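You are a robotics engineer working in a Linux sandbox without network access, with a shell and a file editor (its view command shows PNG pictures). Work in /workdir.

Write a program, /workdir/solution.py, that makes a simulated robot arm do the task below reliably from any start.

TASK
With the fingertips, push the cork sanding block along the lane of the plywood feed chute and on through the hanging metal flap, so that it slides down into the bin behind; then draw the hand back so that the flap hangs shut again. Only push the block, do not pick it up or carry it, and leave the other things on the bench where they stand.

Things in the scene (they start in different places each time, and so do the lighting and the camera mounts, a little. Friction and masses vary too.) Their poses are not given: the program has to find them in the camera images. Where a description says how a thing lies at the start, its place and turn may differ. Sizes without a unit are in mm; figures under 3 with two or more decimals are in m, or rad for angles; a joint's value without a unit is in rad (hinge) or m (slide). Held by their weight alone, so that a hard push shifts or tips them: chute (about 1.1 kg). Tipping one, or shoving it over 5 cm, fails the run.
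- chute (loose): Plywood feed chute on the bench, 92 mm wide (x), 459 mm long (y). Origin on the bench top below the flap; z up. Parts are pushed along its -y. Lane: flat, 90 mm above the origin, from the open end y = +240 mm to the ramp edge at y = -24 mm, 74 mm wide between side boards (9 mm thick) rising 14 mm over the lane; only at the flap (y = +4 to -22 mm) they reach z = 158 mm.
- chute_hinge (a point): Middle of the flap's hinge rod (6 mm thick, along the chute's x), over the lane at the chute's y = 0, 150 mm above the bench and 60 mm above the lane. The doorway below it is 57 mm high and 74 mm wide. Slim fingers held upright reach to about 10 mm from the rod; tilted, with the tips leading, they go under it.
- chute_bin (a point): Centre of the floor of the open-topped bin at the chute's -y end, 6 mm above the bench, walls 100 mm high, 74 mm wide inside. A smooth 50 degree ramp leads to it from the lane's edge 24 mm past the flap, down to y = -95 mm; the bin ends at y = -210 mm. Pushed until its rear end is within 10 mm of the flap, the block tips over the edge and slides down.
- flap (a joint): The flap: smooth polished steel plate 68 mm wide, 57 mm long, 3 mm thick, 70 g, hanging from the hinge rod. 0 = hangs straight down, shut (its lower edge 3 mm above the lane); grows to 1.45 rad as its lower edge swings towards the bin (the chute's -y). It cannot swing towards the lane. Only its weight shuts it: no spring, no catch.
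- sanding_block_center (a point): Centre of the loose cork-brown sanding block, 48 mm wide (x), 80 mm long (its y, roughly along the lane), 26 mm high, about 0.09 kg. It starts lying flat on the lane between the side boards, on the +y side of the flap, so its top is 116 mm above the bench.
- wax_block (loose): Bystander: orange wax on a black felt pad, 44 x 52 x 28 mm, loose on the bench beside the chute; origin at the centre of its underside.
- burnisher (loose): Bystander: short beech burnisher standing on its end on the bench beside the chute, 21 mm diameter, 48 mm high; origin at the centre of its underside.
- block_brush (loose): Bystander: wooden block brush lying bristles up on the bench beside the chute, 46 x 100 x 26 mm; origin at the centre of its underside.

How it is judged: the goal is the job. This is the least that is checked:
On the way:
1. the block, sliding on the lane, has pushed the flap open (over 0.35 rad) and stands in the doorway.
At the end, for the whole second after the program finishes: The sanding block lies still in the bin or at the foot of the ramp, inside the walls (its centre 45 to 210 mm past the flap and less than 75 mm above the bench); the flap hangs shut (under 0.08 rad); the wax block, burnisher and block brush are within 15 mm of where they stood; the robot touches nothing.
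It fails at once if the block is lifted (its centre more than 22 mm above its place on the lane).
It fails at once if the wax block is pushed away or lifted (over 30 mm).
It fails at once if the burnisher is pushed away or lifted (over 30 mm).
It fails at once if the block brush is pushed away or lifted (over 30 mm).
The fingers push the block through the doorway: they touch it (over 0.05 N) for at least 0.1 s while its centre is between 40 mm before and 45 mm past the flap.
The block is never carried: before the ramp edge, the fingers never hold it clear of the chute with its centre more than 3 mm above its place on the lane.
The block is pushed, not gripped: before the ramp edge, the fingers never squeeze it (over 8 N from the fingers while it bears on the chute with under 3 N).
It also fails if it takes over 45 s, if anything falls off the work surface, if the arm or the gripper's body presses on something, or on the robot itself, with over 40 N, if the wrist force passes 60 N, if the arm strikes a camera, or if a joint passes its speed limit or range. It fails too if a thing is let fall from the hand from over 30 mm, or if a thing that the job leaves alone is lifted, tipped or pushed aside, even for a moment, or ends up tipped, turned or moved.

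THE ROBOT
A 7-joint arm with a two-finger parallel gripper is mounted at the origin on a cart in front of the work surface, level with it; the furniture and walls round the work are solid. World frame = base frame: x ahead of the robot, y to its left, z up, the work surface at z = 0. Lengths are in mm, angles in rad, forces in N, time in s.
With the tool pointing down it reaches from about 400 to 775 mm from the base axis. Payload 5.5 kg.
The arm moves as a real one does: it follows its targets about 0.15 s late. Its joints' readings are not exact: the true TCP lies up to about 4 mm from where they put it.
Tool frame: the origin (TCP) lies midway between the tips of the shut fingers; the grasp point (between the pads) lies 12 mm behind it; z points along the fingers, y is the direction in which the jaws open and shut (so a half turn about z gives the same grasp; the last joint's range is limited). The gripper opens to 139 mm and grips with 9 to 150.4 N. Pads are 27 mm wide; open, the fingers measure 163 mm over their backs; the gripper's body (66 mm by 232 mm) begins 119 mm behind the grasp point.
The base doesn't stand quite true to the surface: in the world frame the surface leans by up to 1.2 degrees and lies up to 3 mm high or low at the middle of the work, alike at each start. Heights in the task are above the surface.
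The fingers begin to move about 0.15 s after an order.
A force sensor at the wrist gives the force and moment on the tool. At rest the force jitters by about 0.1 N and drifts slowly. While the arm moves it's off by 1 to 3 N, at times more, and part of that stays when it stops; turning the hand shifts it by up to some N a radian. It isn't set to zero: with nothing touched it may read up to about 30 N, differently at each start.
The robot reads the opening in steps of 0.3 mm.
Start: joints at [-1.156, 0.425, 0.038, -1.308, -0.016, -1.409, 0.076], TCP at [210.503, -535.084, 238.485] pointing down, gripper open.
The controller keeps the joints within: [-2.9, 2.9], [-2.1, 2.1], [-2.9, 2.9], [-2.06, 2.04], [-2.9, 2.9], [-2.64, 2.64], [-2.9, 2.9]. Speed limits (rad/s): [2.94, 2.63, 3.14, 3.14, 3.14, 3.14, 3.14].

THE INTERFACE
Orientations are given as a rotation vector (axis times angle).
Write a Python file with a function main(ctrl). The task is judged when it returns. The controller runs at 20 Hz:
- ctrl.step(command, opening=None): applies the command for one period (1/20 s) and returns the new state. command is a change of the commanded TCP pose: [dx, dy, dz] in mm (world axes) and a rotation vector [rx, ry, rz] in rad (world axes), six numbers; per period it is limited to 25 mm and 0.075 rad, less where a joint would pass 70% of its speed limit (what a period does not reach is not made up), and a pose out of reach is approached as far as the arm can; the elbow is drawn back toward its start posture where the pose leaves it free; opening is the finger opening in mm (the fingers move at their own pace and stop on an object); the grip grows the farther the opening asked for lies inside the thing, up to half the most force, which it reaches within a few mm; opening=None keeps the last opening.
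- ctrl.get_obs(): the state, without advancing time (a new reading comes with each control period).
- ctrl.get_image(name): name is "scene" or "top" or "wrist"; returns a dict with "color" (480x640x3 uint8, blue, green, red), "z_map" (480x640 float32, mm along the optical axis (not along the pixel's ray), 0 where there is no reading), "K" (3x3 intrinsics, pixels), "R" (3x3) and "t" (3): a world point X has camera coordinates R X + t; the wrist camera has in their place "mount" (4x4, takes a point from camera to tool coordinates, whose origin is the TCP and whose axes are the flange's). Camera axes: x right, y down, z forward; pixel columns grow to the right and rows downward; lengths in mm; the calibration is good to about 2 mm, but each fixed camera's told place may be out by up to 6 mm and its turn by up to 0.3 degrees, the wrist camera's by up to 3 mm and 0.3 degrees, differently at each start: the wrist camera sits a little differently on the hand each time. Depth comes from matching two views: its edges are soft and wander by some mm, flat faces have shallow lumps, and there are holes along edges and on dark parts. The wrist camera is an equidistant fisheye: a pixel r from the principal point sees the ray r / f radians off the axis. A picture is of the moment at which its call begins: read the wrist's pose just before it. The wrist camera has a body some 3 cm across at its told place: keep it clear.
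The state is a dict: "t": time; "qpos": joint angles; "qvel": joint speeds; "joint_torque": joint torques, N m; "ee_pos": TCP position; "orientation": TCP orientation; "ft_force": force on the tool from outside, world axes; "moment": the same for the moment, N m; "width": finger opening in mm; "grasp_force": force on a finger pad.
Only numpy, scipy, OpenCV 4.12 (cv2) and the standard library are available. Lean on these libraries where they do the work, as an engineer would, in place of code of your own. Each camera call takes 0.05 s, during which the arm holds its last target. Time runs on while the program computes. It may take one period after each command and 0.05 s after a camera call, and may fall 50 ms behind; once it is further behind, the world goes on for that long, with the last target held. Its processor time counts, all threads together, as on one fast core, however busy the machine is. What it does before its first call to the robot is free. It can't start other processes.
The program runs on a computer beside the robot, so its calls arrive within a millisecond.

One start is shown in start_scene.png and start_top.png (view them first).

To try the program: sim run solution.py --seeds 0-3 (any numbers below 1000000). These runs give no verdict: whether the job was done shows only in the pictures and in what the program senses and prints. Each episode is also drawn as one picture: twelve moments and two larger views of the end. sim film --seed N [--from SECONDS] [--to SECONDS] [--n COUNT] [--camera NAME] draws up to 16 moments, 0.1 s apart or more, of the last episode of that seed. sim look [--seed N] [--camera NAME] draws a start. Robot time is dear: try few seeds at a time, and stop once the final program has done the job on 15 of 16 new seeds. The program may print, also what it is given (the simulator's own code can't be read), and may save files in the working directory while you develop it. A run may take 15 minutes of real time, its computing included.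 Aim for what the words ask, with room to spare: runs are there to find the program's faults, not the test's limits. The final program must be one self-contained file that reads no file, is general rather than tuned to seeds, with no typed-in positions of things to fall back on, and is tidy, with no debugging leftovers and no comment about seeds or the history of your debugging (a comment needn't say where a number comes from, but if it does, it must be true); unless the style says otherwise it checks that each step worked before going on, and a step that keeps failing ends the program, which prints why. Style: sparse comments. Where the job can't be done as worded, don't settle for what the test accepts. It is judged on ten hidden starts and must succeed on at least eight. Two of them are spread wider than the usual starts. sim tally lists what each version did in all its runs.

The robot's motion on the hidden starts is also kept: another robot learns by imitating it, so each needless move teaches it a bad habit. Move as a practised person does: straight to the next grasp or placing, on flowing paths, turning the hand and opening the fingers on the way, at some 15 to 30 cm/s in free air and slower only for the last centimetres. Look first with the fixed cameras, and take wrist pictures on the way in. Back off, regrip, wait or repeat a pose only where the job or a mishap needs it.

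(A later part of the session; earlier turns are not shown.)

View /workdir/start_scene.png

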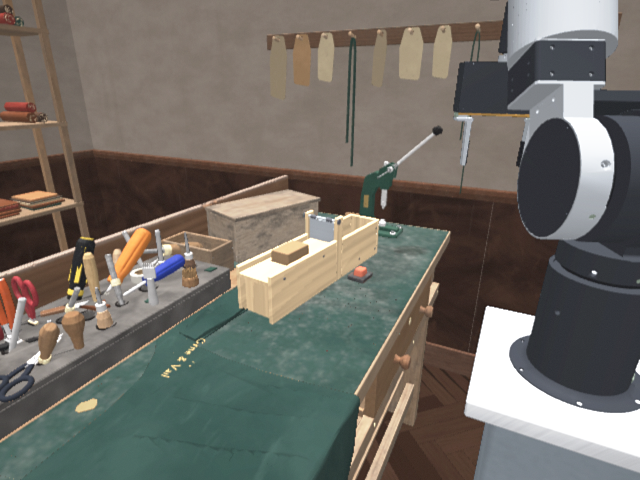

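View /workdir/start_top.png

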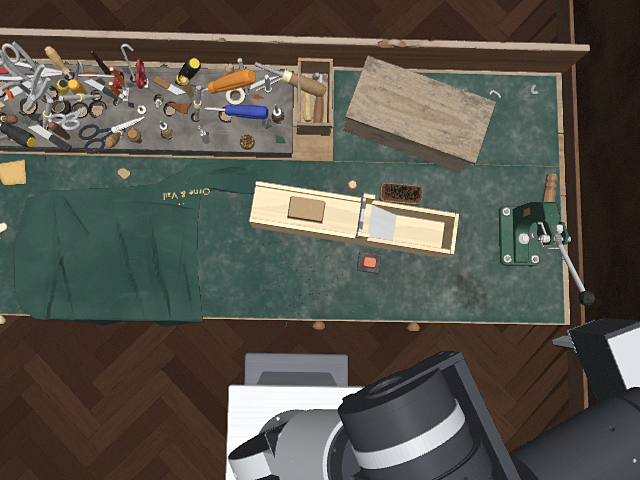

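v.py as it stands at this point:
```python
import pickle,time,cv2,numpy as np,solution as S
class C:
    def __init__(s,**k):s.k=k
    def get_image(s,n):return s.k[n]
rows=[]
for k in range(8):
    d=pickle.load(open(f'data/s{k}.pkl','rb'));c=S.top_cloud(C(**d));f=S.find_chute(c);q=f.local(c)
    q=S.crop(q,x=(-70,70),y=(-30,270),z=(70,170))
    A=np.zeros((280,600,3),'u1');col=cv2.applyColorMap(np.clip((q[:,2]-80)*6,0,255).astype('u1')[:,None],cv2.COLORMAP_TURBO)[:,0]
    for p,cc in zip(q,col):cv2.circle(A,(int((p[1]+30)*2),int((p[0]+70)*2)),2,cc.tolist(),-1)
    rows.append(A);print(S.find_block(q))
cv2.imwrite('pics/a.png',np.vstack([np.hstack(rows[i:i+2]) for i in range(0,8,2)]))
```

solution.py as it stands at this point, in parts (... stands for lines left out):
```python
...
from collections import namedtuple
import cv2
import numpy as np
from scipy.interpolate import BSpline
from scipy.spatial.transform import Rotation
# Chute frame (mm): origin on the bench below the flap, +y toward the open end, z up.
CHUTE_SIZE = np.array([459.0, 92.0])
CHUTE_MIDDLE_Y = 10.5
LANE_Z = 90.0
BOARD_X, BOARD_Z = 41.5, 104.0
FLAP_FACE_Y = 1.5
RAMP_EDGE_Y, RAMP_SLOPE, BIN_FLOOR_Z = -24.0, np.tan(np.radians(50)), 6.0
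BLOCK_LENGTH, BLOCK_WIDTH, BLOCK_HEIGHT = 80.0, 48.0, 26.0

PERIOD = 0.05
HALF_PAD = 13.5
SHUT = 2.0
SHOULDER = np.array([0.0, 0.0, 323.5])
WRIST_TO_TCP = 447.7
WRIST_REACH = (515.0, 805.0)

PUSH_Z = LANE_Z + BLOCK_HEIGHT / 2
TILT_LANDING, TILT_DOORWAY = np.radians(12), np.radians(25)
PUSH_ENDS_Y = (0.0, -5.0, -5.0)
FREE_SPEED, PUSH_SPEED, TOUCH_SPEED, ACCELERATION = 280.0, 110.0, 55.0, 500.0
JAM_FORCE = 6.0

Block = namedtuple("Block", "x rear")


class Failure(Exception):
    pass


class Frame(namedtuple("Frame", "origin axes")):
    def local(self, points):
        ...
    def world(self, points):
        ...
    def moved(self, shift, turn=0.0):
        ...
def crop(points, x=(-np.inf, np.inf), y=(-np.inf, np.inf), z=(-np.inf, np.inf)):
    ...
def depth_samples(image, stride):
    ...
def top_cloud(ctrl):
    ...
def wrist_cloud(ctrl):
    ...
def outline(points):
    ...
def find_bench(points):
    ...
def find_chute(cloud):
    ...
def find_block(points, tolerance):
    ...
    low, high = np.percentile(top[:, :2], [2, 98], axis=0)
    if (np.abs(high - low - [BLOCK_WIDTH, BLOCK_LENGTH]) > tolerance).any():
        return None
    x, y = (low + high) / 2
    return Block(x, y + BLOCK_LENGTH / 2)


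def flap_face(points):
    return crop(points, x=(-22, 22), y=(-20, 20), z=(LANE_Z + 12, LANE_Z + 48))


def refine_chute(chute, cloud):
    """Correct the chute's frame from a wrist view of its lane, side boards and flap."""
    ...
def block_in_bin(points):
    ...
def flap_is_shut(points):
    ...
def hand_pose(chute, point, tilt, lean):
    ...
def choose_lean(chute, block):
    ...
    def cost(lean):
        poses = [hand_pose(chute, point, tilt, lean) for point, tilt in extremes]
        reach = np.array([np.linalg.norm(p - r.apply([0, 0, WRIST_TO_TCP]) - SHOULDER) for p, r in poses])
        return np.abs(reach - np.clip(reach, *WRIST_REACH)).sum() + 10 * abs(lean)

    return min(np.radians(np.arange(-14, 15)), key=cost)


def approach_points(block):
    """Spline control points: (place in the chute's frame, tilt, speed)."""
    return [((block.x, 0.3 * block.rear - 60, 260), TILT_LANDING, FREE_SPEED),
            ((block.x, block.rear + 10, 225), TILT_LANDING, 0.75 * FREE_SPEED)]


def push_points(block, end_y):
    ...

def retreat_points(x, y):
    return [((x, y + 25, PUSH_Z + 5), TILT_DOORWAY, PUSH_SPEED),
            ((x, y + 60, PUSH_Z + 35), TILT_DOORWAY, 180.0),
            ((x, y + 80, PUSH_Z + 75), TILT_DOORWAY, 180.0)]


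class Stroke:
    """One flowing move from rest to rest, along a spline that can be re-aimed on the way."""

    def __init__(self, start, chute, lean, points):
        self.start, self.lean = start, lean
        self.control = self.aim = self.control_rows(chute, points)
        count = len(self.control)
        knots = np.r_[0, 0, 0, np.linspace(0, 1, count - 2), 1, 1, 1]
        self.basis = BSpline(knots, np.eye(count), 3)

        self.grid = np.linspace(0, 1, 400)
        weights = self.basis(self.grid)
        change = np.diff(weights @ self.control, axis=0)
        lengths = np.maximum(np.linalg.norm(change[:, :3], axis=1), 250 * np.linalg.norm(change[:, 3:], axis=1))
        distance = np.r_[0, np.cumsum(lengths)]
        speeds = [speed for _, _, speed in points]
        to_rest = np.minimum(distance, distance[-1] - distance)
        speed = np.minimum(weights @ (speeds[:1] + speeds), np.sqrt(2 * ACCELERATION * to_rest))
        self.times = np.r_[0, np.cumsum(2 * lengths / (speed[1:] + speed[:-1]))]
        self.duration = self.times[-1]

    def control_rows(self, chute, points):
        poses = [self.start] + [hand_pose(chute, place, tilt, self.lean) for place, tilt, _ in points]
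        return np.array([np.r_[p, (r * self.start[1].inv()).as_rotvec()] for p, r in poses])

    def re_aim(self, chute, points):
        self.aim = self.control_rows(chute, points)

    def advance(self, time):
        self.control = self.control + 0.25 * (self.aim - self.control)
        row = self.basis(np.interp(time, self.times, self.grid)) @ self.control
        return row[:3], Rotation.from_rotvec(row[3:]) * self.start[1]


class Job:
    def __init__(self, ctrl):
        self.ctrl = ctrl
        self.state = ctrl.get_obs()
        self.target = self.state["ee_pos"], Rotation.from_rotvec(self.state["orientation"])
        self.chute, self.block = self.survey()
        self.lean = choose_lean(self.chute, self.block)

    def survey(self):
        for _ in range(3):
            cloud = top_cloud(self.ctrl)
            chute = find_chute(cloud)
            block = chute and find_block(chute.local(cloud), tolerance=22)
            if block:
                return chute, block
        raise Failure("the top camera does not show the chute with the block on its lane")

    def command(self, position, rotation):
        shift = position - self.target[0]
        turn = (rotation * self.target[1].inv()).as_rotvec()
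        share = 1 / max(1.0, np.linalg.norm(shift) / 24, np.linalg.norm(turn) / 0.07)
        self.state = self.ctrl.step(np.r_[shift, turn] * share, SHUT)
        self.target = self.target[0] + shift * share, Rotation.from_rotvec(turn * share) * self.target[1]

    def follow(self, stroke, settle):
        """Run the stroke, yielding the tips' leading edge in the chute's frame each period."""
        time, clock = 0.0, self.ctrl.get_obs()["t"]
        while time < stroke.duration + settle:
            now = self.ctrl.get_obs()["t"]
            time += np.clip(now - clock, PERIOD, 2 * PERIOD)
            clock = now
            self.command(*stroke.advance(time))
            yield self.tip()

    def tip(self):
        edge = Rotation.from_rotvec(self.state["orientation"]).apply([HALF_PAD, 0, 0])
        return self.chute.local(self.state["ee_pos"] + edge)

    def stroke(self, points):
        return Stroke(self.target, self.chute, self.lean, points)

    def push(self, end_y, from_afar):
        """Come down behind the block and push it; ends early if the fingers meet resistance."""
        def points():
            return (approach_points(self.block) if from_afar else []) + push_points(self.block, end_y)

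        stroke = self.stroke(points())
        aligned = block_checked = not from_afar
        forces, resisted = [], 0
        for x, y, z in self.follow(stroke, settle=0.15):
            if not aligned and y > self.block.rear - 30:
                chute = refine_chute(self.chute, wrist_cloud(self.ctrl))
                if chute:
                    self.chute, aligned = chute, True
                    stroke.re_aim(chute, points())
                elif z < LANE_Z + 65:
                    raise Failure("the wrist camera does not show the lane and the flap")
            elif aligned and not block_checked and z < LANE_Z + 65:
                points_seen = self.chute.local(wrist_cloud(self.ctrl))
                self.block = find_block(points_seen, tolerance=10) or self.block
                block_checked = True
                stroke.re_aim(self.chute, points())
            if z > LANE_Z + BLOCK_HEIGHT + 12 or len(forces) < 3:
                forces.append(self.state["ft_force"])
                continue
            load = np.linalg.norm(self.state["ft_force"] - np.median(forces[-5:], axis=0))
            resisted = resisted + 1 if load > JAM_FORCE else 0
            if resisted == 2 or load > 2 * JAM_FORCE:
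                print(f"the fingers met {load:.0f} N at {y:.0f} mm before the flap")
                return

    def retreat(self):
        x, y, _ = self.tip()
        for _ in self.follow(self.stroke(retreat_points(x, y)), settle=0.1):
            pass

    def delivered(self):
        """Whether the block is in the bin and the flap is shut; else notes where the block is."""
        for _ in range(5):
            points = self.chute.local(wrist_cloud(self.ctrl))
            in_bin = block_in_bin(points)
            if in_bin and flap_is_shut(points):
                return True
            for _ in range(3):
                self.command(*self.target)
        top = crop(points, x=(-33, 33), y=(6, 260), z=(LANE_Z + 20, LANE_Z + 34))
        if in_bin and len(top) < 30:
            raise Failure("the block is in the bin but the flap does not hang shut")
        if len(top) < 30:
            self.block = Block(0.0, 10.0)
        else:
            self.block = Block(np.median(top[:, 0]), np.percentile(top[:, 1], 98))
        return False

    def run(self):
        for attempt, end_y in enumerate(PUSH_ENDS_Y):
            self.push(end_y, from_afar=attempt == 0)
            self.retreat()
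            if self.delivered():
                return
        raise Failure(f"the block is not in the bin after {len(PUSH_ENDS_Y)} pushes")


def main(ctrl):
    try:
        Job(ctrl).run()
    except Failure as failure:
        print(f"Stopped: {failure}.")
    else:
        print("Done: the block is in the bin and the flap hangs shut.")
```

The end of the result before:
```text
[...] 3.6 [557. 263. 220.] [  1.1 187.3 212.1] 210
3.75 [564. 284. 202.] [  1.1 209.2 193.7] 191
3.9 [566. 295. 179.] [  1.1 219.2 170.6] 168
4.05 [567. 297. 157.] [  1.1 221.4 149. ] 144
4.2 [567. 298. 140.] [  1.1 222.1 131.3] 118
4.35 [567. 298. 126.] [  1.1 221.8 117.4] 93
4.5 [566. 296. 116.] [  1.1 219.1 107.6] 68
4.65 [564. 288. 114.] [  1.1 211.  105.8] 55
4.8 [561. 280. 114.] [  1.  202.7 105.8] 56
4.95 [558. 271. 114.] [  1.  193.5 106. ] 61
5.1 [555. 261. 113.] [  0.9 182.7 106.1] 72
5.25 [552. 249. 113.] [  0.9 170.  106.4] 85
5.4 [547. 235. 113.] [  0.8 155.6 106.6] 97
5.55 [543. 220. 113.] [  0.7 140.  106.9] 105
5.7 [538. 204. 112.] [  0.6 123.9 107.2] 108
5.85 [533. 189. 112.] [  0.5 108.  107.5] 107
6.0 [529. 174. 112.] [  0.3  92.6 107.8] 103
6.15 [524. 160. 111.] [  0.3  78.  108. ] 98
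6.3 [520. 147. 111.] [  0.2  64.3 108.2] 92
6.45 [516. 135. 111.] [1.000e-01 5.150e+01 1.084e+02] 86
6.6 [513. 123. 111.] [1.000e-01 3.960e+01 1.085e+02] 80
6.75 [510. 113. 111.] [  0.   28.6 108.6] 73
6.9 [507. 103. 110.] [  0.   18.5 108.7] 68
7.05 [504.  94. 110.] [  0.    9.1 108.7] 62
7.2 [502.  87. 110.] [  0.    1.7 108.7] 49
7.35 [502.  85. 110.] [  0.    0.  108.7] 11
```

```bash
cd /workdir; python3 - <<'E'
s=open('solution.py').read()
s=s.replace("self.grid = np.linspace(0, 1, 400)","self.grid = (1 - np.cos(np.linspace(0, np.pi, 500))) / 2")
s=s.replace("not block_checked and z < LANE_Z + 65","not block_checked and z < LANE_Z + 50")
open('solution.py','w').write(s)
E
cat > wrap.txt <<'E'

import pickle
_main=main
class Rec:
    def __init__(s,c): s.c=c;s.log=[];s.ims=[]
    def get_obs(s): return s.c.get_obs()
    def step(s,*a):
        o=s.c.step(*a);s.log.append(o);return o
    def get_image(s,n):
        o=s.c.get_obs();i=s.c.get_image(n);s.ims.append((n,o,i));return i
_rf,_fb=refine_chute,find_block
def refine_chute(c,cl):
    f=_rf(c,cl);print('refine',f and (c.local(f.origin).round(1),c.local(f.world([0,200,0])).round(1)));return f
def find_block(p,tolerance):
    b=_fb(p,tolerance);print('block',b and np.round(b,1));return b
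def main(ctrl):
    r=Rec(ctrl)
    try:
        j=Job(r);print('chute',j.chute.origin.round(),np.degrees(np.arctan2(j.chute.axes[1,0],j.chute.axes[0,0])).round(1),'lean',np.degrees(j.lean).round())
        j.run();print('DONE')
    except Failure as e: print('FAIL',e)
    Q=np.array([o['qpos'] for o in r.log]);print('q4',Q[:,3].min().round(2),Q[:,3].max().round(2),'q7',Q[:,6].max().round(2))
    pickle.dump(dict(log=r.log,ims=r.ims,chute=tuple(j.chute)),open('data/r_%d_%d.pkl'%tuple(j.chute.origin[:2]),'wb'))
E
cat solution.py wrap.txt > dbg.py; sim run dbg.py --seeds 0-1; ls data
```

```text
seed 0: ran (10.11 s, 0.06 s of it while the program computed)
  peaks (forces smoothed over 0.04 s; joint_speed as a share of its limit): {'wrist_N': 1.99, 'joint_speed': 0.33}
  printed:
    block [  1.1 200.3]
    chute [497.  76.   7.] -16.7 lean 0.0
    refine (array([-0. ,  6.5, -5.3]), array([ -3.4, 206.5,  -5.3]))
    block None
    DONE
    q4 -1.79 -1.05 q7 2.62
seed 1: ran (9.84 s, 0.09 s of it while the program computed)
  peaks (forces smoothed over 0.04 s; joint_speed as a share of its limit): {'wrist_N': 1.63, 'joint_speed': 0.27}
  printed:
    block [ -8.6 166.1]
    chute [512. 176.   1.] 16.5 lean 0.0
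    refine (array([ 3.2, -0.9, -0.3]), array([  3.5, 199.1,  -0.3]))
    block [ -1.8 164.8]
    DONE
    q4 -1.9 -1.31 q7 2.35
seed 0 drawn, picture: /workdir/pics/film_11_0.png
seed 1 drawn, picture: /workdir/pics/film_11_1.png
2 run
e0.pkl
r_499_82.pkl
r_515_176.pkl
s0.pkl
s1.pkl
s2.pkl
s3.pkl
s4.pkl
s5.pkl
s6.pkl
s7.pkl
```

View /workdir/pics/film_11_0.png

```bash
cd /workdir; sim film --seed 0 --from 6.6 --to 9 --n 16 --camera wrist; cat > lg.py <<'E'
import pickle,sys,cv2,numpy as np,solution as S
from scipy.spatial.transform import Rotation as R
d=pickle.load(open(sys.argv[1],'rb'));f=S.Frame(*d['chute']);l=None
for o in d['log'][::int(sys.argv[2])]:
    e=f.local(o['ee_pos']+R.from_rotvec(o['orientation']).apply([13.5,0,0]))
    print(round(o['t'],2),e.round(1),f.local(o['ee_pos'])[2].round(1),l and round(np.linalg.norm(o['ee_pos']-l['ee_pos'])/(o['t']-l['t'])),(o['ft_force']@f.axes).round(1));l=o
print([round(o['t'],2) for n,o,i in d['ims']])
cv2.imwrite('pics/a.png',np.hstack([i['color'][:330,100:540] for n,o,i in d['ims'] if n=='wrist']))
E
python3 lg.py data/r_499_82.pkl 2
```

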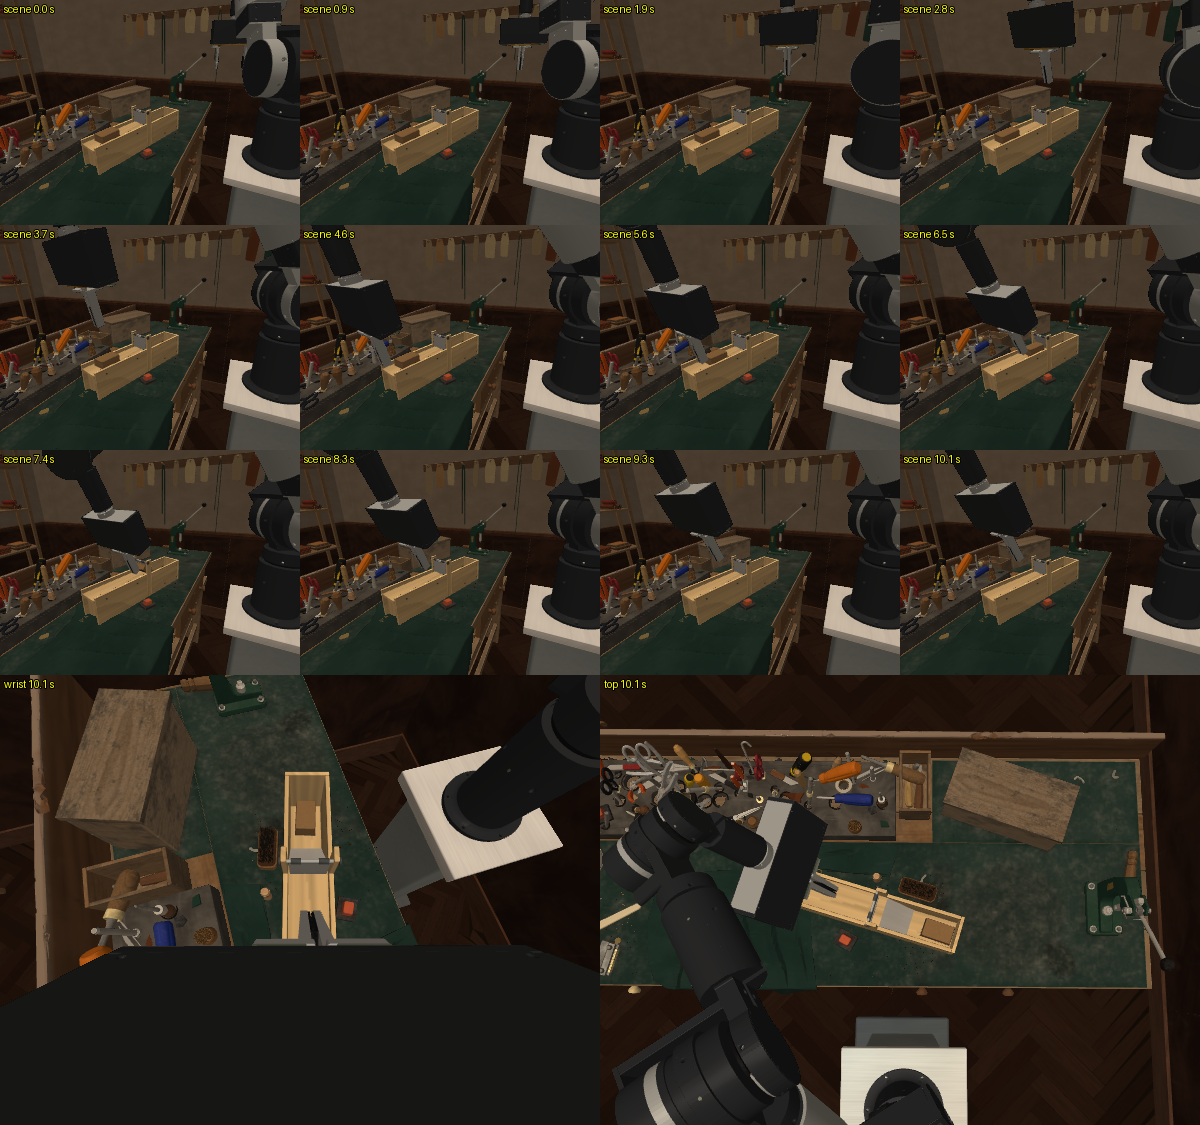

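```text
picture: /workdir/pics/part_0_0.png
0.16 [-104.5 -678.6  247.9] 247.7 None [  1.5   6.9 -10.9]
0.26 [-104.4 -678.5  247.9] 247.6 2 [  1.6   6.3 -10.4]
0.36 [-104.4 -675.6  247.2] 246.9 30 [  1.2   5.9 -10.7]
0.46 [-103.6 -668.   247.1] 246.8 78 [  1.2   5.5 -11. ]
0.56 [-101.4 -655.3  248.2] 247.8 130 [  0.8   6.2 -11.4]
0.66 [ -98.3 -638.   249.3] 248.8 177 [  1.    6.  -10.6]
0.76 [ -94.5 -615.6  250. ] 249.5 229 [  0.2   4.5 -10.1]
0.86 [ -90.  -589.5  251.1] 250.5 268 [  2.4   5.5 -10.9]
0.96 [ -85.4 -562.1  252.4] 251.7 280 [  1.1   6.1 -11. ]
1.06 [ -81.1 -534.7  253.4] 252.6 280 [  1.6   7.6 -10.8]
1.16 [ -77.5 -507.7  254.1] 253.2 274 [  1.8   6.9 -10.8]
1.26 [ -73.3 -480.3  254.7] 253.7 279 [  1.4   6.8 -10.9]
1.36 [ -69.1 -452.9  255.3] 254.2 279 [  1.3   8.2 -11.7]
1.46 [ -65.1 -425.6  255.9] 254.6 278 [  1.9   6.6 -11.6]
1.56 [ -60.5 -398.4  256.4] 255.1 277 [  0.8   7.1 -10.8]
1.66 [ -55.9 -371.2  256.9] 255.5 277 [  2.1   7.  -10.5]
1.76 [ -52.  -344.   257.3] 255.8 277 [  1.5   7.2 -11.6]
1.86 [ -48.1 -316.8  257.7] 256.1 276 [  2.7   6.3 -11.1]
1.96 [ -44.3 -289.7  258. ] 256.3 275 [  3.3   6.3 -11.2]
2.06 [ -41.3 -262.8  258.4] 256.6 272 [  1.7   6.8 -11. ]
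2.16 [ -37.5 -235.9  258.9] 257.0 272 [  1.4   6.8 -11.3]
2.26 [ -33.8 -209.1  259. ] 257.0 272 [  2.2   7.3 -10.3]
2.36 [ -30.2 -182.4  258.9] 256.8 270 [  1.4   6.9 -11.3]
2.46 [ -26.7 -155.8  258.8] 256.6 269 [  1.8   6.9 -11.4]
2.56 [ -23.3 -129.3  258.6] 256.4 268 [  2.    6.8 -10.4]
2.66 [ -19.9 -103.   258.2] 256.0 266 [  2.    6.9 -10.9]
2.76 [-16.6 -76.8 257.7] 255.4 264 [  2.6   8.  -11.8]
2.86 [-13.5 -50.9 257.1] 254.6 262 [  2.1   6.4 -10.6]
2.96 [-10.5 -25.1 256.2] 253.7 260 [  1.8   6.8 -10.4]
3.06 [ -7.7   0.4 255. ] 252.5 257 [  2.5   7.  -10.2]
3.16 [ -5.   25.6 253.6] 250.9 254 [  1.8   6.6 -11.5]
3.26 [ -2.6  50.5 251.6] 249.0 251 [  2.6   7.2 -10.6]
3.36 [ -0.5  74.9 249.1] 246.4 246 [  2.2   5.9 -11.2]
3.46 [  1.2  98.7 245.8] 243.1 241 [  2.1   7.2 -10.4]
3.56 [  2.4 121.7 241.3] 238.5 235 [  3.   6. -11.]
3.66 [  3.1 143.6 235.2] 232.4 227 [  1.8   6.6 -11.2]
3.76 [  3.4 163.9 227.5] 224.8 217 [  2.5   7.  -10.1]
3.91 [  3.2 187.9 213.2] 210.4 187 [  2.8   6.8 -10.8]
4.01 [  2.8 203.  199.3] 196.5 205 [ 2.3  8.5 -9.8]
4.11 [  1.2 214.4 180.4] 177.6 221 [  2.2   8.4 -11.1]
4.21 [  1.4 218.2 163.7] 160.8 172 [  2.8   7.2 -11.4]
4.31 [  1.7 219.8 150.1] 147.3 137 [  2.2   6.9 -11.9]
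4.41 [  1.9 220.8 138.3] 135.5 118 [  1.5   7.3 -11. ]
4.56 [  1.5 221.1 123.9] 121.0 96 [  2.2   7.4 -10.9]
4.66 [  1.4 220.7 115. ] 112.2 88 [  2.4   7.  -11.5]
4.76 [  0.8 217.4 108.3] 105.5 75 [  2.1   7.  -11.2]
4.86 [  0.5 212.2 105.1] 102.3 61 [  2.2   6.5 -12. ]
4.96 [  1.  206.9 105.5] 102.7 53 [  2.    6.8 -11.2]
5.06 [  1.4 201.7 106.8] 104.0 54 [  2.4   6.4 -11. ]
5.16 [  1.4 195.8 107.1] 104.2 59 [  1.5   6.1 -11.5]
5.26 [  1.1 189.2 106.7] 103.6 67 [  2.4   6.7 -10.6]
5.36 [  0.9 181.7 106.4] 103.2 76 [  1.9   7.3 -10.5]
5.46 [  0.8 173.4 106.4] 103.1 83 [  1.8   6.7 -11. ]
5.56 [  0.5 164.5 106.5] 103.0 89 [  2.2   7.1 -10.5]
5.66 [  0.4 154.9 106.7] 103.1 97 [  2.3   7.2 -11. ]
5.76 [  0.6 144.5 107. ] 103.1 105 [  2.3   6.7 -11. ]
5.86 [  0.6 133.8 107.2] 103.2 108 [  2.4   6.7 -11.2]
5.96 [  0.5 122.9 107.5] 103.3 109 [  2.5   7.  -10.9]
6.06 [  0.3 112.1 107.8] 103.4 109 [  2.4   7.1 -11.2]
6.16 [1.000e-01 1.015e+02 1.081e+02] 103.4 106 [  1.7   6.8 -11. ]
6.26 [  0.2  91.6 108.2] 103.4 100 [  1.6   6.3 -11. ]
6.36 [1.000e-01 8.180e+01 1.083e+02] 103.3 98 [  2.1   6.6 -11.2]
6.46 [1.000e-01 7.250e+01 1.084e+02] 103.2 94 [  1.9   6.8 -11.5]
6.56 [1.000e-01 6.350e+01 1.085e+02] 103.2 90 [  1.4   6.1 -11.7]
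6.66 [  0.   54.9 108.6] 103.3 86 [  2.7   7.5 -11.4]
6.76 [  0.   46.8 108.8] 103.3 82 [  1.9   6.9 -11.2]
6.86 [-1.000e-01  3.920e+01  1.089e+02] 103.4 76 [  2.2   7.1 -11. ]
6.96 [ -0.3  32.2 109. ] 103.4 71 [  1.7   6.9 -11.1]
7.06 [ -0.3  25.1 109. ] 103.4 70 [  1.8   6.9 -10.8]
7.16 [-1.000e-01  1.820e+01  1.091e+02] 103.4 69 [  2.1   7.6 -10.1]
7.26 [1.000e-01 1.160e+01 1.092e+02] 103.5 66 [  2.    7.3 -11.1]
7.36 [  0.4   5.4 109.4] 103.7 62 [  2.4   6.3 -11. ]
7.46 [  0.3   1.2 109.6] 103.9 43 [  2.    6.1 -11.1]
7.56 [  0.4  -0.2 109.6] 103.9 13 [  2.4   6.8 -11.4]
7.66 [  0.5  -0.6 109.6] 103.9 4 [  2.4   6.7 -11.2]
7.76 [  0.6   1.1 110. ] 104.3 17 [  2.3   6.4 -11.5]
7.86 [  0.8   5.7 112.2] 106.5 51 [  2.6   5.6 -10.8]
7.96 [  0.8  14.7 115.6] 109.9 96 [  1.9   6.3 -11.6]
8.06 [  0.5  25.5 120.9] 115.2 120 [  2.1   7.  -12.1]
8.16 [  0.4  36.2 128.5] 122.8 131 [  1.7   6.3 -11.7]
8.26 [  0.5  46.8 138.2] 132.5 145 [  2.7   6.5 -11.6]
8.36 [  0.5  57.5 149.8] 144.0 157 [  2.2   5.6 -11.3]
8.46 [  0.2  67.5 161.9] 156.2 157 [  1.8   7.2 -10.5]
8.56 [1.000e-01 7.480e+01 1.722e+02] 166.5 127 [  2.1   7.1 -10.4]
8.66 [  0.2  78.6 179.3] 173.6 80 [  2.2   6.5 -10.7]
8.76 [  0.2  79.7 182.6] 176.9 34 [  2.5   7.2 -10.7]
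[0.0, 3.76, 4.41, 8.76]
```

View /workdir/pics/part_0_0.png

View /workdir/pics/a.png

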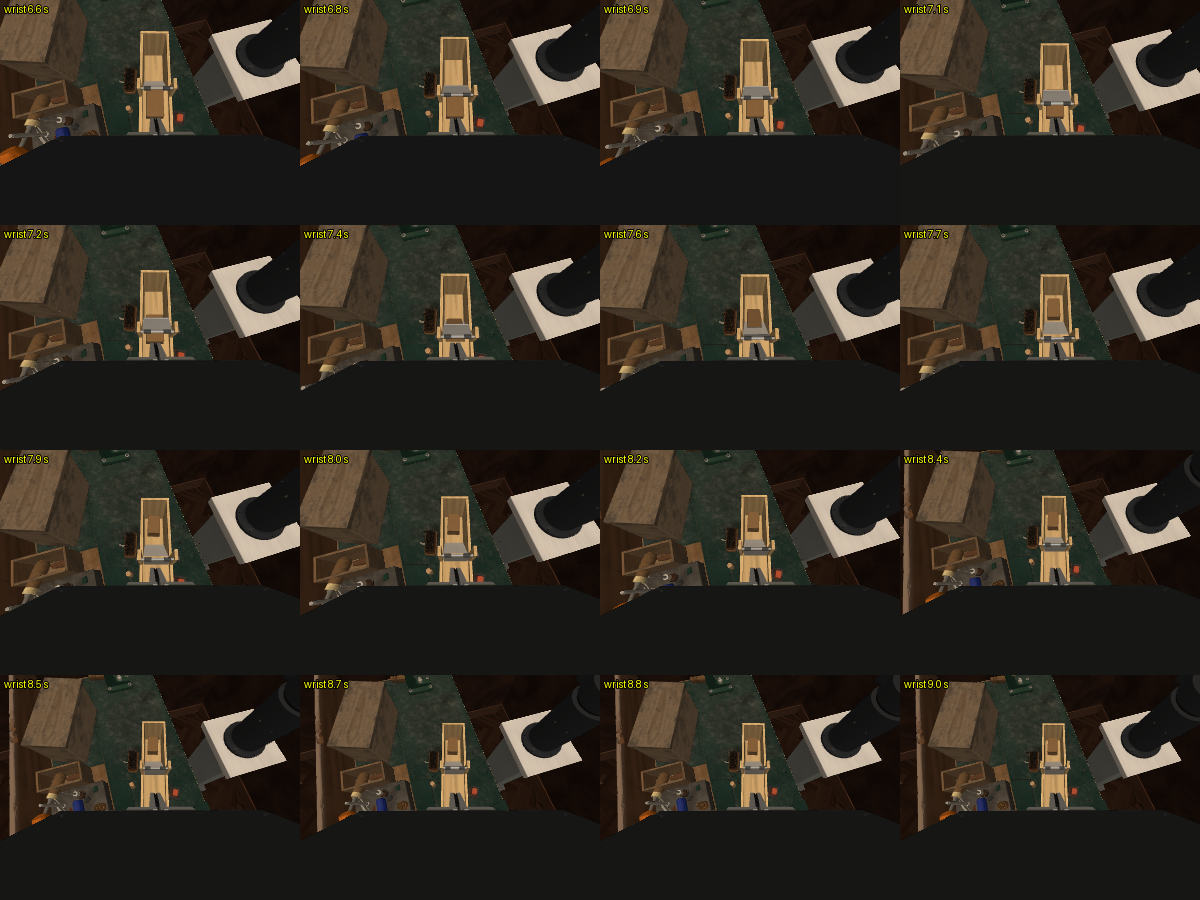

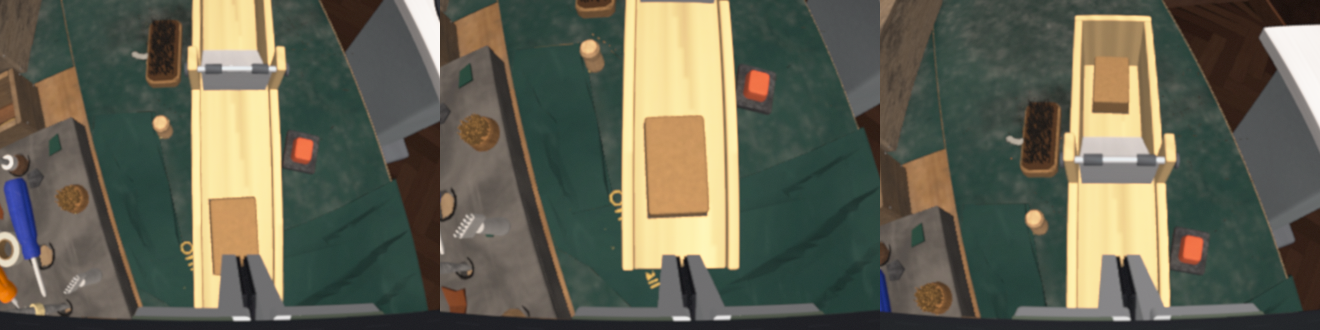

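```bash
cd /workdir; cat > v.py <<'E'
import pickle,cv2,glob,sys,numpy as np,solution as S
from scipy.spatial.transform import Rotation as R
class C:
    def __init__(s,**k):s.k=k
    def get_image(s,n):return s.k[n]
    def get_obs(s):return s.k['obs']
rows=[]
for fn in sys.argv[1:]:
  d=pickle.load(open(fn,'rb'));f=S.Frame(*d['chute'])
  for n,s,im in d['ims'][1:4]:
    c=S.wrist_cloud(C(obs=s,wrist=im));q=f.local(c);g=S.refine_chute(f,c)
    print(g and f.local(g.origin).round(1),np.median(S.crop(q,x=(-18,18),y=(20,235),z=(76,103))[:,2]).round(1),S.find_block(q,10))
    A=np.zeros((300,1600,3),'u1')
    m=abs(q[:,0])<25
    for p in q[m]: cv2.circle(A,(int((p[1]+230)*2),int((150-p[2])*2)),0,(255,255,255))
    for z in(90,116):A[(150-z)*2,:1000:6]=(0,255,0)
    A[::6,460]=(0,255,0)
    for p in S.crop(q,x=(-70,70),y=(-30,265),z=(80,170)): cv2.circle(A,(int((p[1]+30)*2)+1000,int((p[0]+75)*2)),1,cv2.applyColorMap(np.uint8([[np.clip((p[2]-80)*6,0,255)]]),cv2.COLORMAP_TURBO)[0,0].tolist(),-1)
    rows.append(A)
cv2.imwrite('pics/a.png',np.vstack(rows))
E
python3 v.py data/r_*
```

View /workdir/pics/a.png

```text
[-0.  0. -0.] 90.0 None
None 88.9 None
[-1.1 -0.5 -0.9] 89.1 None
[ 0. -0. -0.] 90.0 None
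[ 0.1 -0.3 -0.6] 89.4 Block(x=np.float64(-1.7853734592110282), rear=np.float64(164.7735064192522))
[-0.3 -0.8 -0.6] 89.4 None
```

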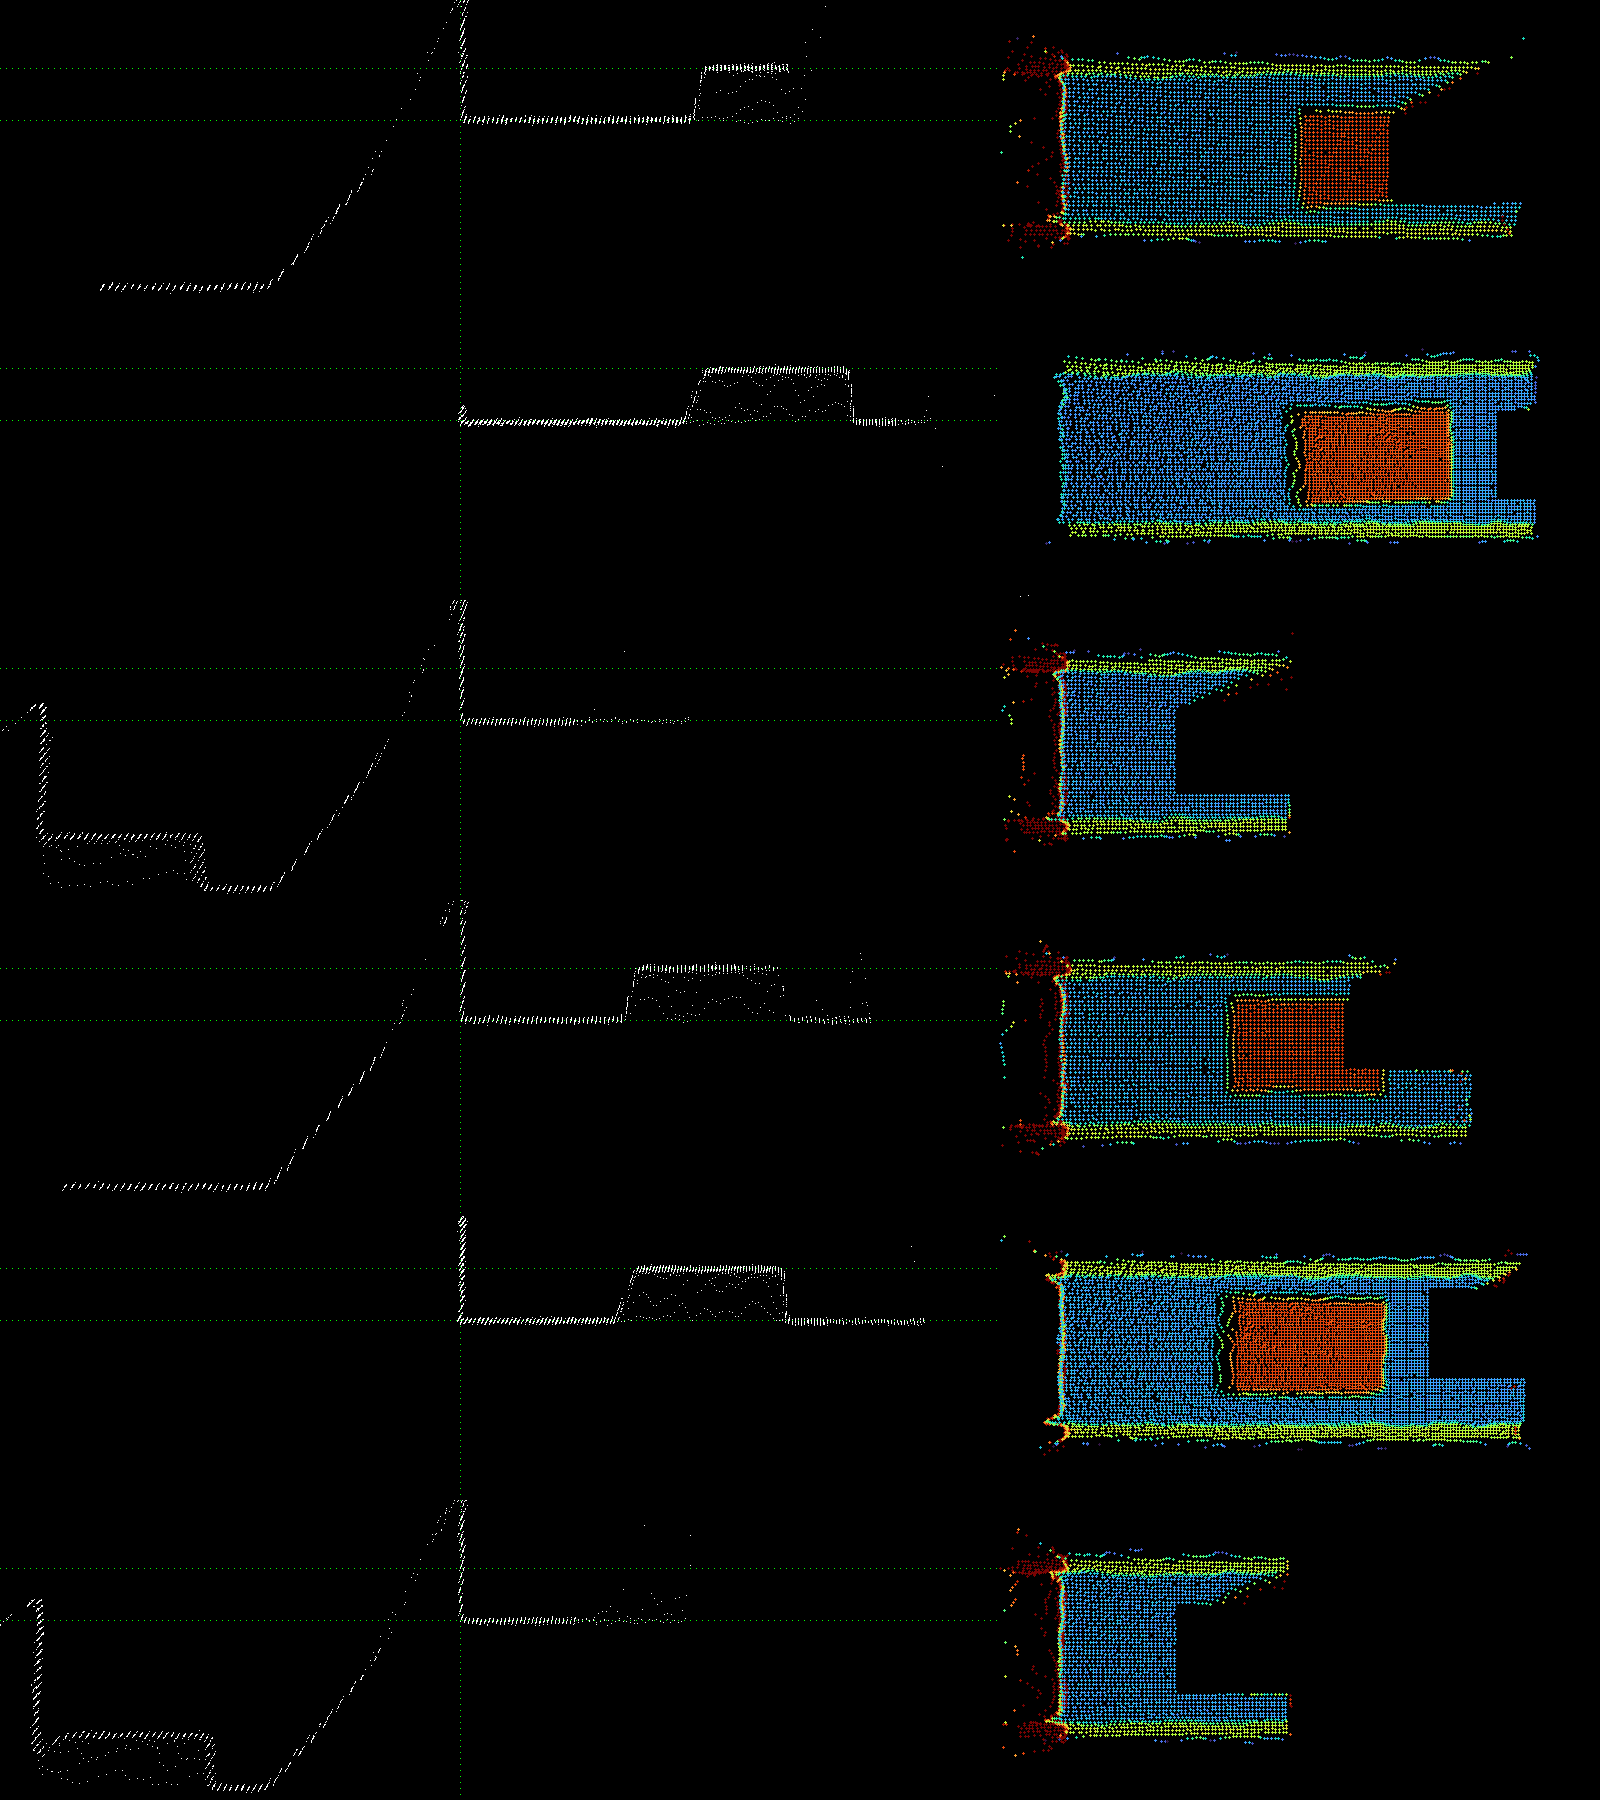

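```bash
cd /workdir; python3 - <<'E'
s=open('solution.py').read()
a=s.index('def find_block(');b=s.index('def flap_face')
s=s[:a]+'''def find_block(points):
    """The block on the lane, from chute-frame points that show at least the front of its top."""
    top = crop(points, x=(-35, 35), y=(20, 260), z=(LANE_Z + 18, LANE_Z + 34))
    if len(top) < 150:
        return None
    top = top[(np.abs(top - np.median(top, axis=0)) < [36, 52, 7]).all(axis=1)]
    if len(top) < 150:
        return None
    (left, front), (right, _) = np.percentile(top[:, :2], [2, 98], axis=0)
    if abs(right - left - BLOCK_WIDTH) > 18:
        return None
    return Block((left + right) / 2, front - EDGE_EROSION + BLOCK_LENGTH)


'''+s[b:]
s=s.replace("= 80.0, 48.0, 26.0\n","= 80.0, 48.0, 26.0\nEDGE_EROSION = 4.0\n")
s=s.replace("JAM_FORCE = 6.0","JAM_FORCE = 5.0")
s=s.replace('Block = namedtuple("Block", "x rear")','Block = namedtuple("Block", "x rear")\nWaypoint = namedtuple("Waypoint", "position rotation speed")')
a=s.index('class Stroke');b=s.index('def main')
s=s[:a]+'''class Stroke:
    """One flowing move from rest to rest, along a spline that can be re-aimed on the way."""

    def __init__(self, start, waypoints):
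        self.start = Waypoint(*start, waypoints[0].speed)
        self.control = self.aim = self.control_rows(waypoints)
        count = len(self.control)
        knots = np.r_[0, 0, 0, np.linspace(0, 1, count - 2), 1, 1, 1]
        self.basis = BSpline(knots, np.eye(count), 3)

        self.grid = (1 - np.cos(np.linspace(0, np.pi, 500))) / 2
        rows = self.basis(self.grid) @ self.control
        change = np.diff(rows, axis=0)
        lengths = np.maximum(np.linalg.norm(change[:, :3], axis=1),
                             TURN_RADIUS * np.linalg.norm(change[:, 3:6], axis=1))
        distance = np.r_[0, np.cumsum(lengths)]
        to_rest = np.minimum(distance, distance[-1] - distance)
        speed = np.minimum(rows[:, 6], np.sqrt(2 * ACCELERATION * to_rest))
        self.times = np.r_[0, np.cumsum(2 * lengths / (speed[1:] + speed[:-1]))]
        self.duration = self.times[-1]

    def control_rows(self, waypoints):
        return np.array([np.r_[position, (rotation * self.start.rotation.inv()).as_rotvec(), speed]
                         for position, rotation, speed in [self.start] + waypoints])

    def re_aim(self, waypoints):
        self.aim = self.control_rows(waypoints)

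    def advance(self, time):
        self.control = self.control + 0.25 * (self.aim - self.control)
        row = self.basis(np.interp(time, self.times, self.grid)) @ self.control
        return row[:3], Rotation.from_rotvec(row[3:6]) * self.start.rotation


class Job:
    def __init__(self, ctrl):
        self.ctrl = ctrl
        self.target = self.pose()
        self.chute, self.block = self.survey()
        self.lean = choose_lean(self.chute, self.block)

    def survey(self):
        for _ in range(3):
            cloud = top_cloud(self.ctrl)
            chute = find_chute(cloud)
            block = chute and find_block(chute.local(cloud))
            if block:
                return chute, block
        raise Failure("the top camera does not show the chute with the block on its lane")

    def align(self):
        cloud = wrist_cloud(self.ctrl)
        chute = refine_chute(self.chute, cloud)
        if chute is None:
            return False
        self.chute = chute
        self.block = find_block(chute.local(cloud)) or self.block
        return True

    def pose(self):
        state = self.ctrl.get_obs()
        return state["ee_pos"], Rotation.from_rotvec(state["orientation"])

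    def tips(self):
        """The leading edge's x, y and the TCP's z, in the chute's frame."""
        position, rotation = self.pose()
        edge, tcp = self.chute.local(np.array([position + rotation.apply([HALF_PAD, 0, 0]), position]))
        return edge[0], edge[1], tcp[2]

    def command(self, position, rotation):
        shift = position - self.target[0]
        turn = (rotation * self.target[1].inv()).as_rotvec()
        share = 1 / max(1.0, np.linalg.norm(shift) / 24, np.linalg.norm(turn) / 0.07)
        self.ctrl.step(np.r_[shift, turn] * share, SHUT)
        self.target = self.target[0] + shift * share, Rotation.from_rotvec(turn * share) * self.target[1]

    def follow(self, stroke, settle=0.0):
        """Run the stroke, yielding each period and making up for the time a picture takes."""
        time, clock = 0.0, self.ctrl.get_obs()["t"]
        while time < stroke.duration + settle:
            now = self.ctrl.get_obs()["t"]
            time += np.clip(now - clock, PERIOD, 2 * PERIOD)
            clock = now
            self.command(*stroke.advance(time))
            yield

    def waypoints(self, points):
        return [Waypoint(*hand_pose(self.chute, place, tilt, self.lean), speed) for place, tilt, speed in points]

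    def push_route(self, start, end_y, from_afar):
        route = self.waypoints(push_points(self.block, end_y))
        if not from_afar:
            return route
        approach = self.waypoints(approach_points(self.block))
        # Rising at first keeps the hand's body clear of what stands near the start.
        rise = 0.75 * start[0] + 0.25 * approach[0].position + [0, 0, 50]
        return [Waypoint(rise, start[1], FREE_SPEED)] + approach + route

    def push(self, end_y, from_afar):
        """Come down behind the block and push it; ends early on resistance or off the lane."""
        start = self.target
        stroke = Stroke(start, self.push_route(start, end_y, from_afar))
        aligned = not from_afar
        free_forces, resisted = [self.ctrl.get_obs()["ft_force"]], 0
        for _ in self.follow(stroke):
            x, y, z = self.tips()
            force = self.ctrl.get_obs()["ft_force"]
            if not aligned and y > self.block.rear - 25:
                aligned = self.align()
                if aligned:
                    stroke.re_aim(self.push_route(start, end_y, from_afar))
                elif z < LANE_Z + 70:
                    raise Failure("the wrist camera does not show the lane and the flap")
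            if z > LANE_Z + BLOCK_HEIGHT + 12:
                free_forces.append(force)
                continue
            load = np.linalg.norm(force - np.median(free_forces[-7:], axis=0))
            resisted = resisted + 1 if load > JAM_FORCE else 0
            astray = y < self.block.rear and (abs(z - PUSH_Z) > 5 or abs(x) > 20)
            if astray or resisted == 3 or load > 2 * JAM_FORCE:
                print(f"Push broken off at x {x:.0f}, y {y:.0f}, z {z:.0f} mm with {load:.0f} N on the fingers.")
                self.command(*self.pose())
                return

    def retreat(self):
        x, y, _ = self.tips()
        for _ in self.follow(Stroke(self.target, self.waypoints(retreat_points(x, y))), settle=0.1):
            pass

    def delivered(self):
        """Whether the block is in the bin and the flap is shut; if not, notes where the block is."""
        for _ in range(4):
            points = self.chute.local(wrist_cloud(self.ctrl))
            in_bin = block_in_bin(points)
            if in_bin and flap_is_shut(points):
                return True
            for _ in range(3):
                self.command(*self.target)
        if in_bin:
            raise Failure("the block is in the bin but the flap does not hang shut")
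        top = crop(points, x=(-33, 33), y=(6, 260), z=(LANE_Z + 20, LANE_Z + 34))
        if len(top) > 60:
            self.block = Block(np.median(top[:, 0]), np.percentile(top[:, 1], 98) + EDGE_EROSION)
        elif flap_is_shut(points):
            raise Failure("the block is to be seen neither on the lane nor in the bin")
        else:
            self.block = Block(0.0, 10.0)
        return False

    def run(self):
        for attempt, end_y in enumerate(PUSH_ENDS_Y):
            self.push(end_y, from_afar=attempt == 0)
            self.retreat()
            if self.delivered():
                return
            self.target = self.pose()
        raise Failure(f"the block is not in the bin after {len(PUSH_ENDS_Y)} pushes")


'''+s[b:]
s=s.replace("JAM_FORCE = 5.0","TURN_RADIUS = 250.0\nJAM_FORCE = 5.0")
s=s.replace("def approach_points(block):\n    \"\"\"Spline control points: (place in the chute's frame, tilt, speed).\"\"\"","# Spline control points: (place in the chute's frame, tilt, speed).\ndef approach_points(block):")
open('solution.py','w').write(s)
w=open('wrap.txt').read().replace("def find_block(p,tolerance)","def find_block(p)").replace("_fb(p,tolerance)","_fb(p)")
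w=w.replace("    pickle.dump","    F=np.array([o['ft_force'] for o in r.log if j.chute.local(o['ee_pos'])[2]<128]);print('dF',np.linalg.norm(F-np.median(F,0),axis=1).max().round(1))\n    for n,o,i in r.ims[-1:]:\n        class C: get_obs=lambda s:o; get_image=lambda s,n:i\n        print('end');refine_chute(j.chute,wrist_cloud(C()))\n    pickle.dump")
open('wrap.txt','w').write(w)
E
rm data/r_*; cat solution.py wrap.txt > dbg.py; sim run dbg.py --seeds 2-5
```

```text
seed 2: ran (9.35 s)
  peaks (forces smoothed over 0.04 s; joint_speed as a share of its limit): {'wrist_N': 1.69, 'joint_speed': 0.34}
  printed:
    block [ -9.8 189.5]
    chute [542. -62.  -2.] -14.0 lean 0.0
    refine (array([-3.6,  4.5, -4.1]), array([ -6.6, 204.5,  -4.1]))
    block [  1.7 186.3]
    DONE
    q4 -1.61 -1.24 q7 2.36
    dF 1.6
    end
    refine (array([-0.8, -0.4, -0.4]), array([ -1. , 199.6,  -0.4]))
seed 3: ran (8.76 s, 0.06 s of it while the program computed)
  peaks (forces smoothed over 0.04 s; joint_speed as a share of its limit): {'wrist_N': 1.82, 'joint_speed': 0.33}
  printed:
    block [ -5.5 166.9]
    chute [ 443. -100.   -2.] 3.6 lean 6.0
    refine (array([ 4.3, 10.3, -0.8]), array([  4.8, 210.3,  -0.8]))
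    block [ -4.6 166.3]
    DONE
    q4 -1.87 -1.31 q7 2.11
    dF 1.6
    end
    refine (array([-0.3,  0.3, -0.3]), array([ -2.3, 200.2,  -0.3]))
seed 4: ran (9.1 s)
  peaks (forces smoothed over 0.04 s; joint_speed as a share of its limit): {'wrist_N': 1.68, 'joint_speed': 0.34}
  printed:
    block [  1.1 163.7]
    chute [531.  -6.  -9.] -15.5 lean 0.0
    refine (array([10.6,  1.6,  4.1]), array([  3.1, 201.5,   4.1]))
    block [  1.2 162.1]
    DONE
    q4 -1.65 -1.21 q7 2.41
    dF 1.9
    end
    refine (array([-1.2, -0.5,  0.2]), array([ -1.1, 199.5,   0.2]))
seed 5: ran (9.3 s)
  peaks (forces smoothed over 0.04 s; joint_speed as a share of its limit): {'wrist_N': 1.78, 'joint_speed': 0.35}
  printed:
    block [ -0.4 185.4]
    chute [459. -10.  -6.] -7.8 lean 0.0
    refine (array([3.9, 2.5, 0.3]), array([-1.000e-01,  2.025e+02,  3.000e-01]))
    block [ -0.4 180.5]
    DONE
    q4 -1.79 -1.31 q7 2.45
    dF 1.6
    end
    refine (array([-1.4, -1. ,  0.6]), array([ -0.8, 199. ,   0.6]))
seed 2 drawn, picture: /workdir/pics/film_15_2.png
seed 3 drawn, picture: /workdir/pics/film_15_3.png
seed 4 drawn, picture: /workdir/pics/film_15_4.png
seed 5 drawn, picture: /workdir/pics/film_15_5.png
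4 run
```

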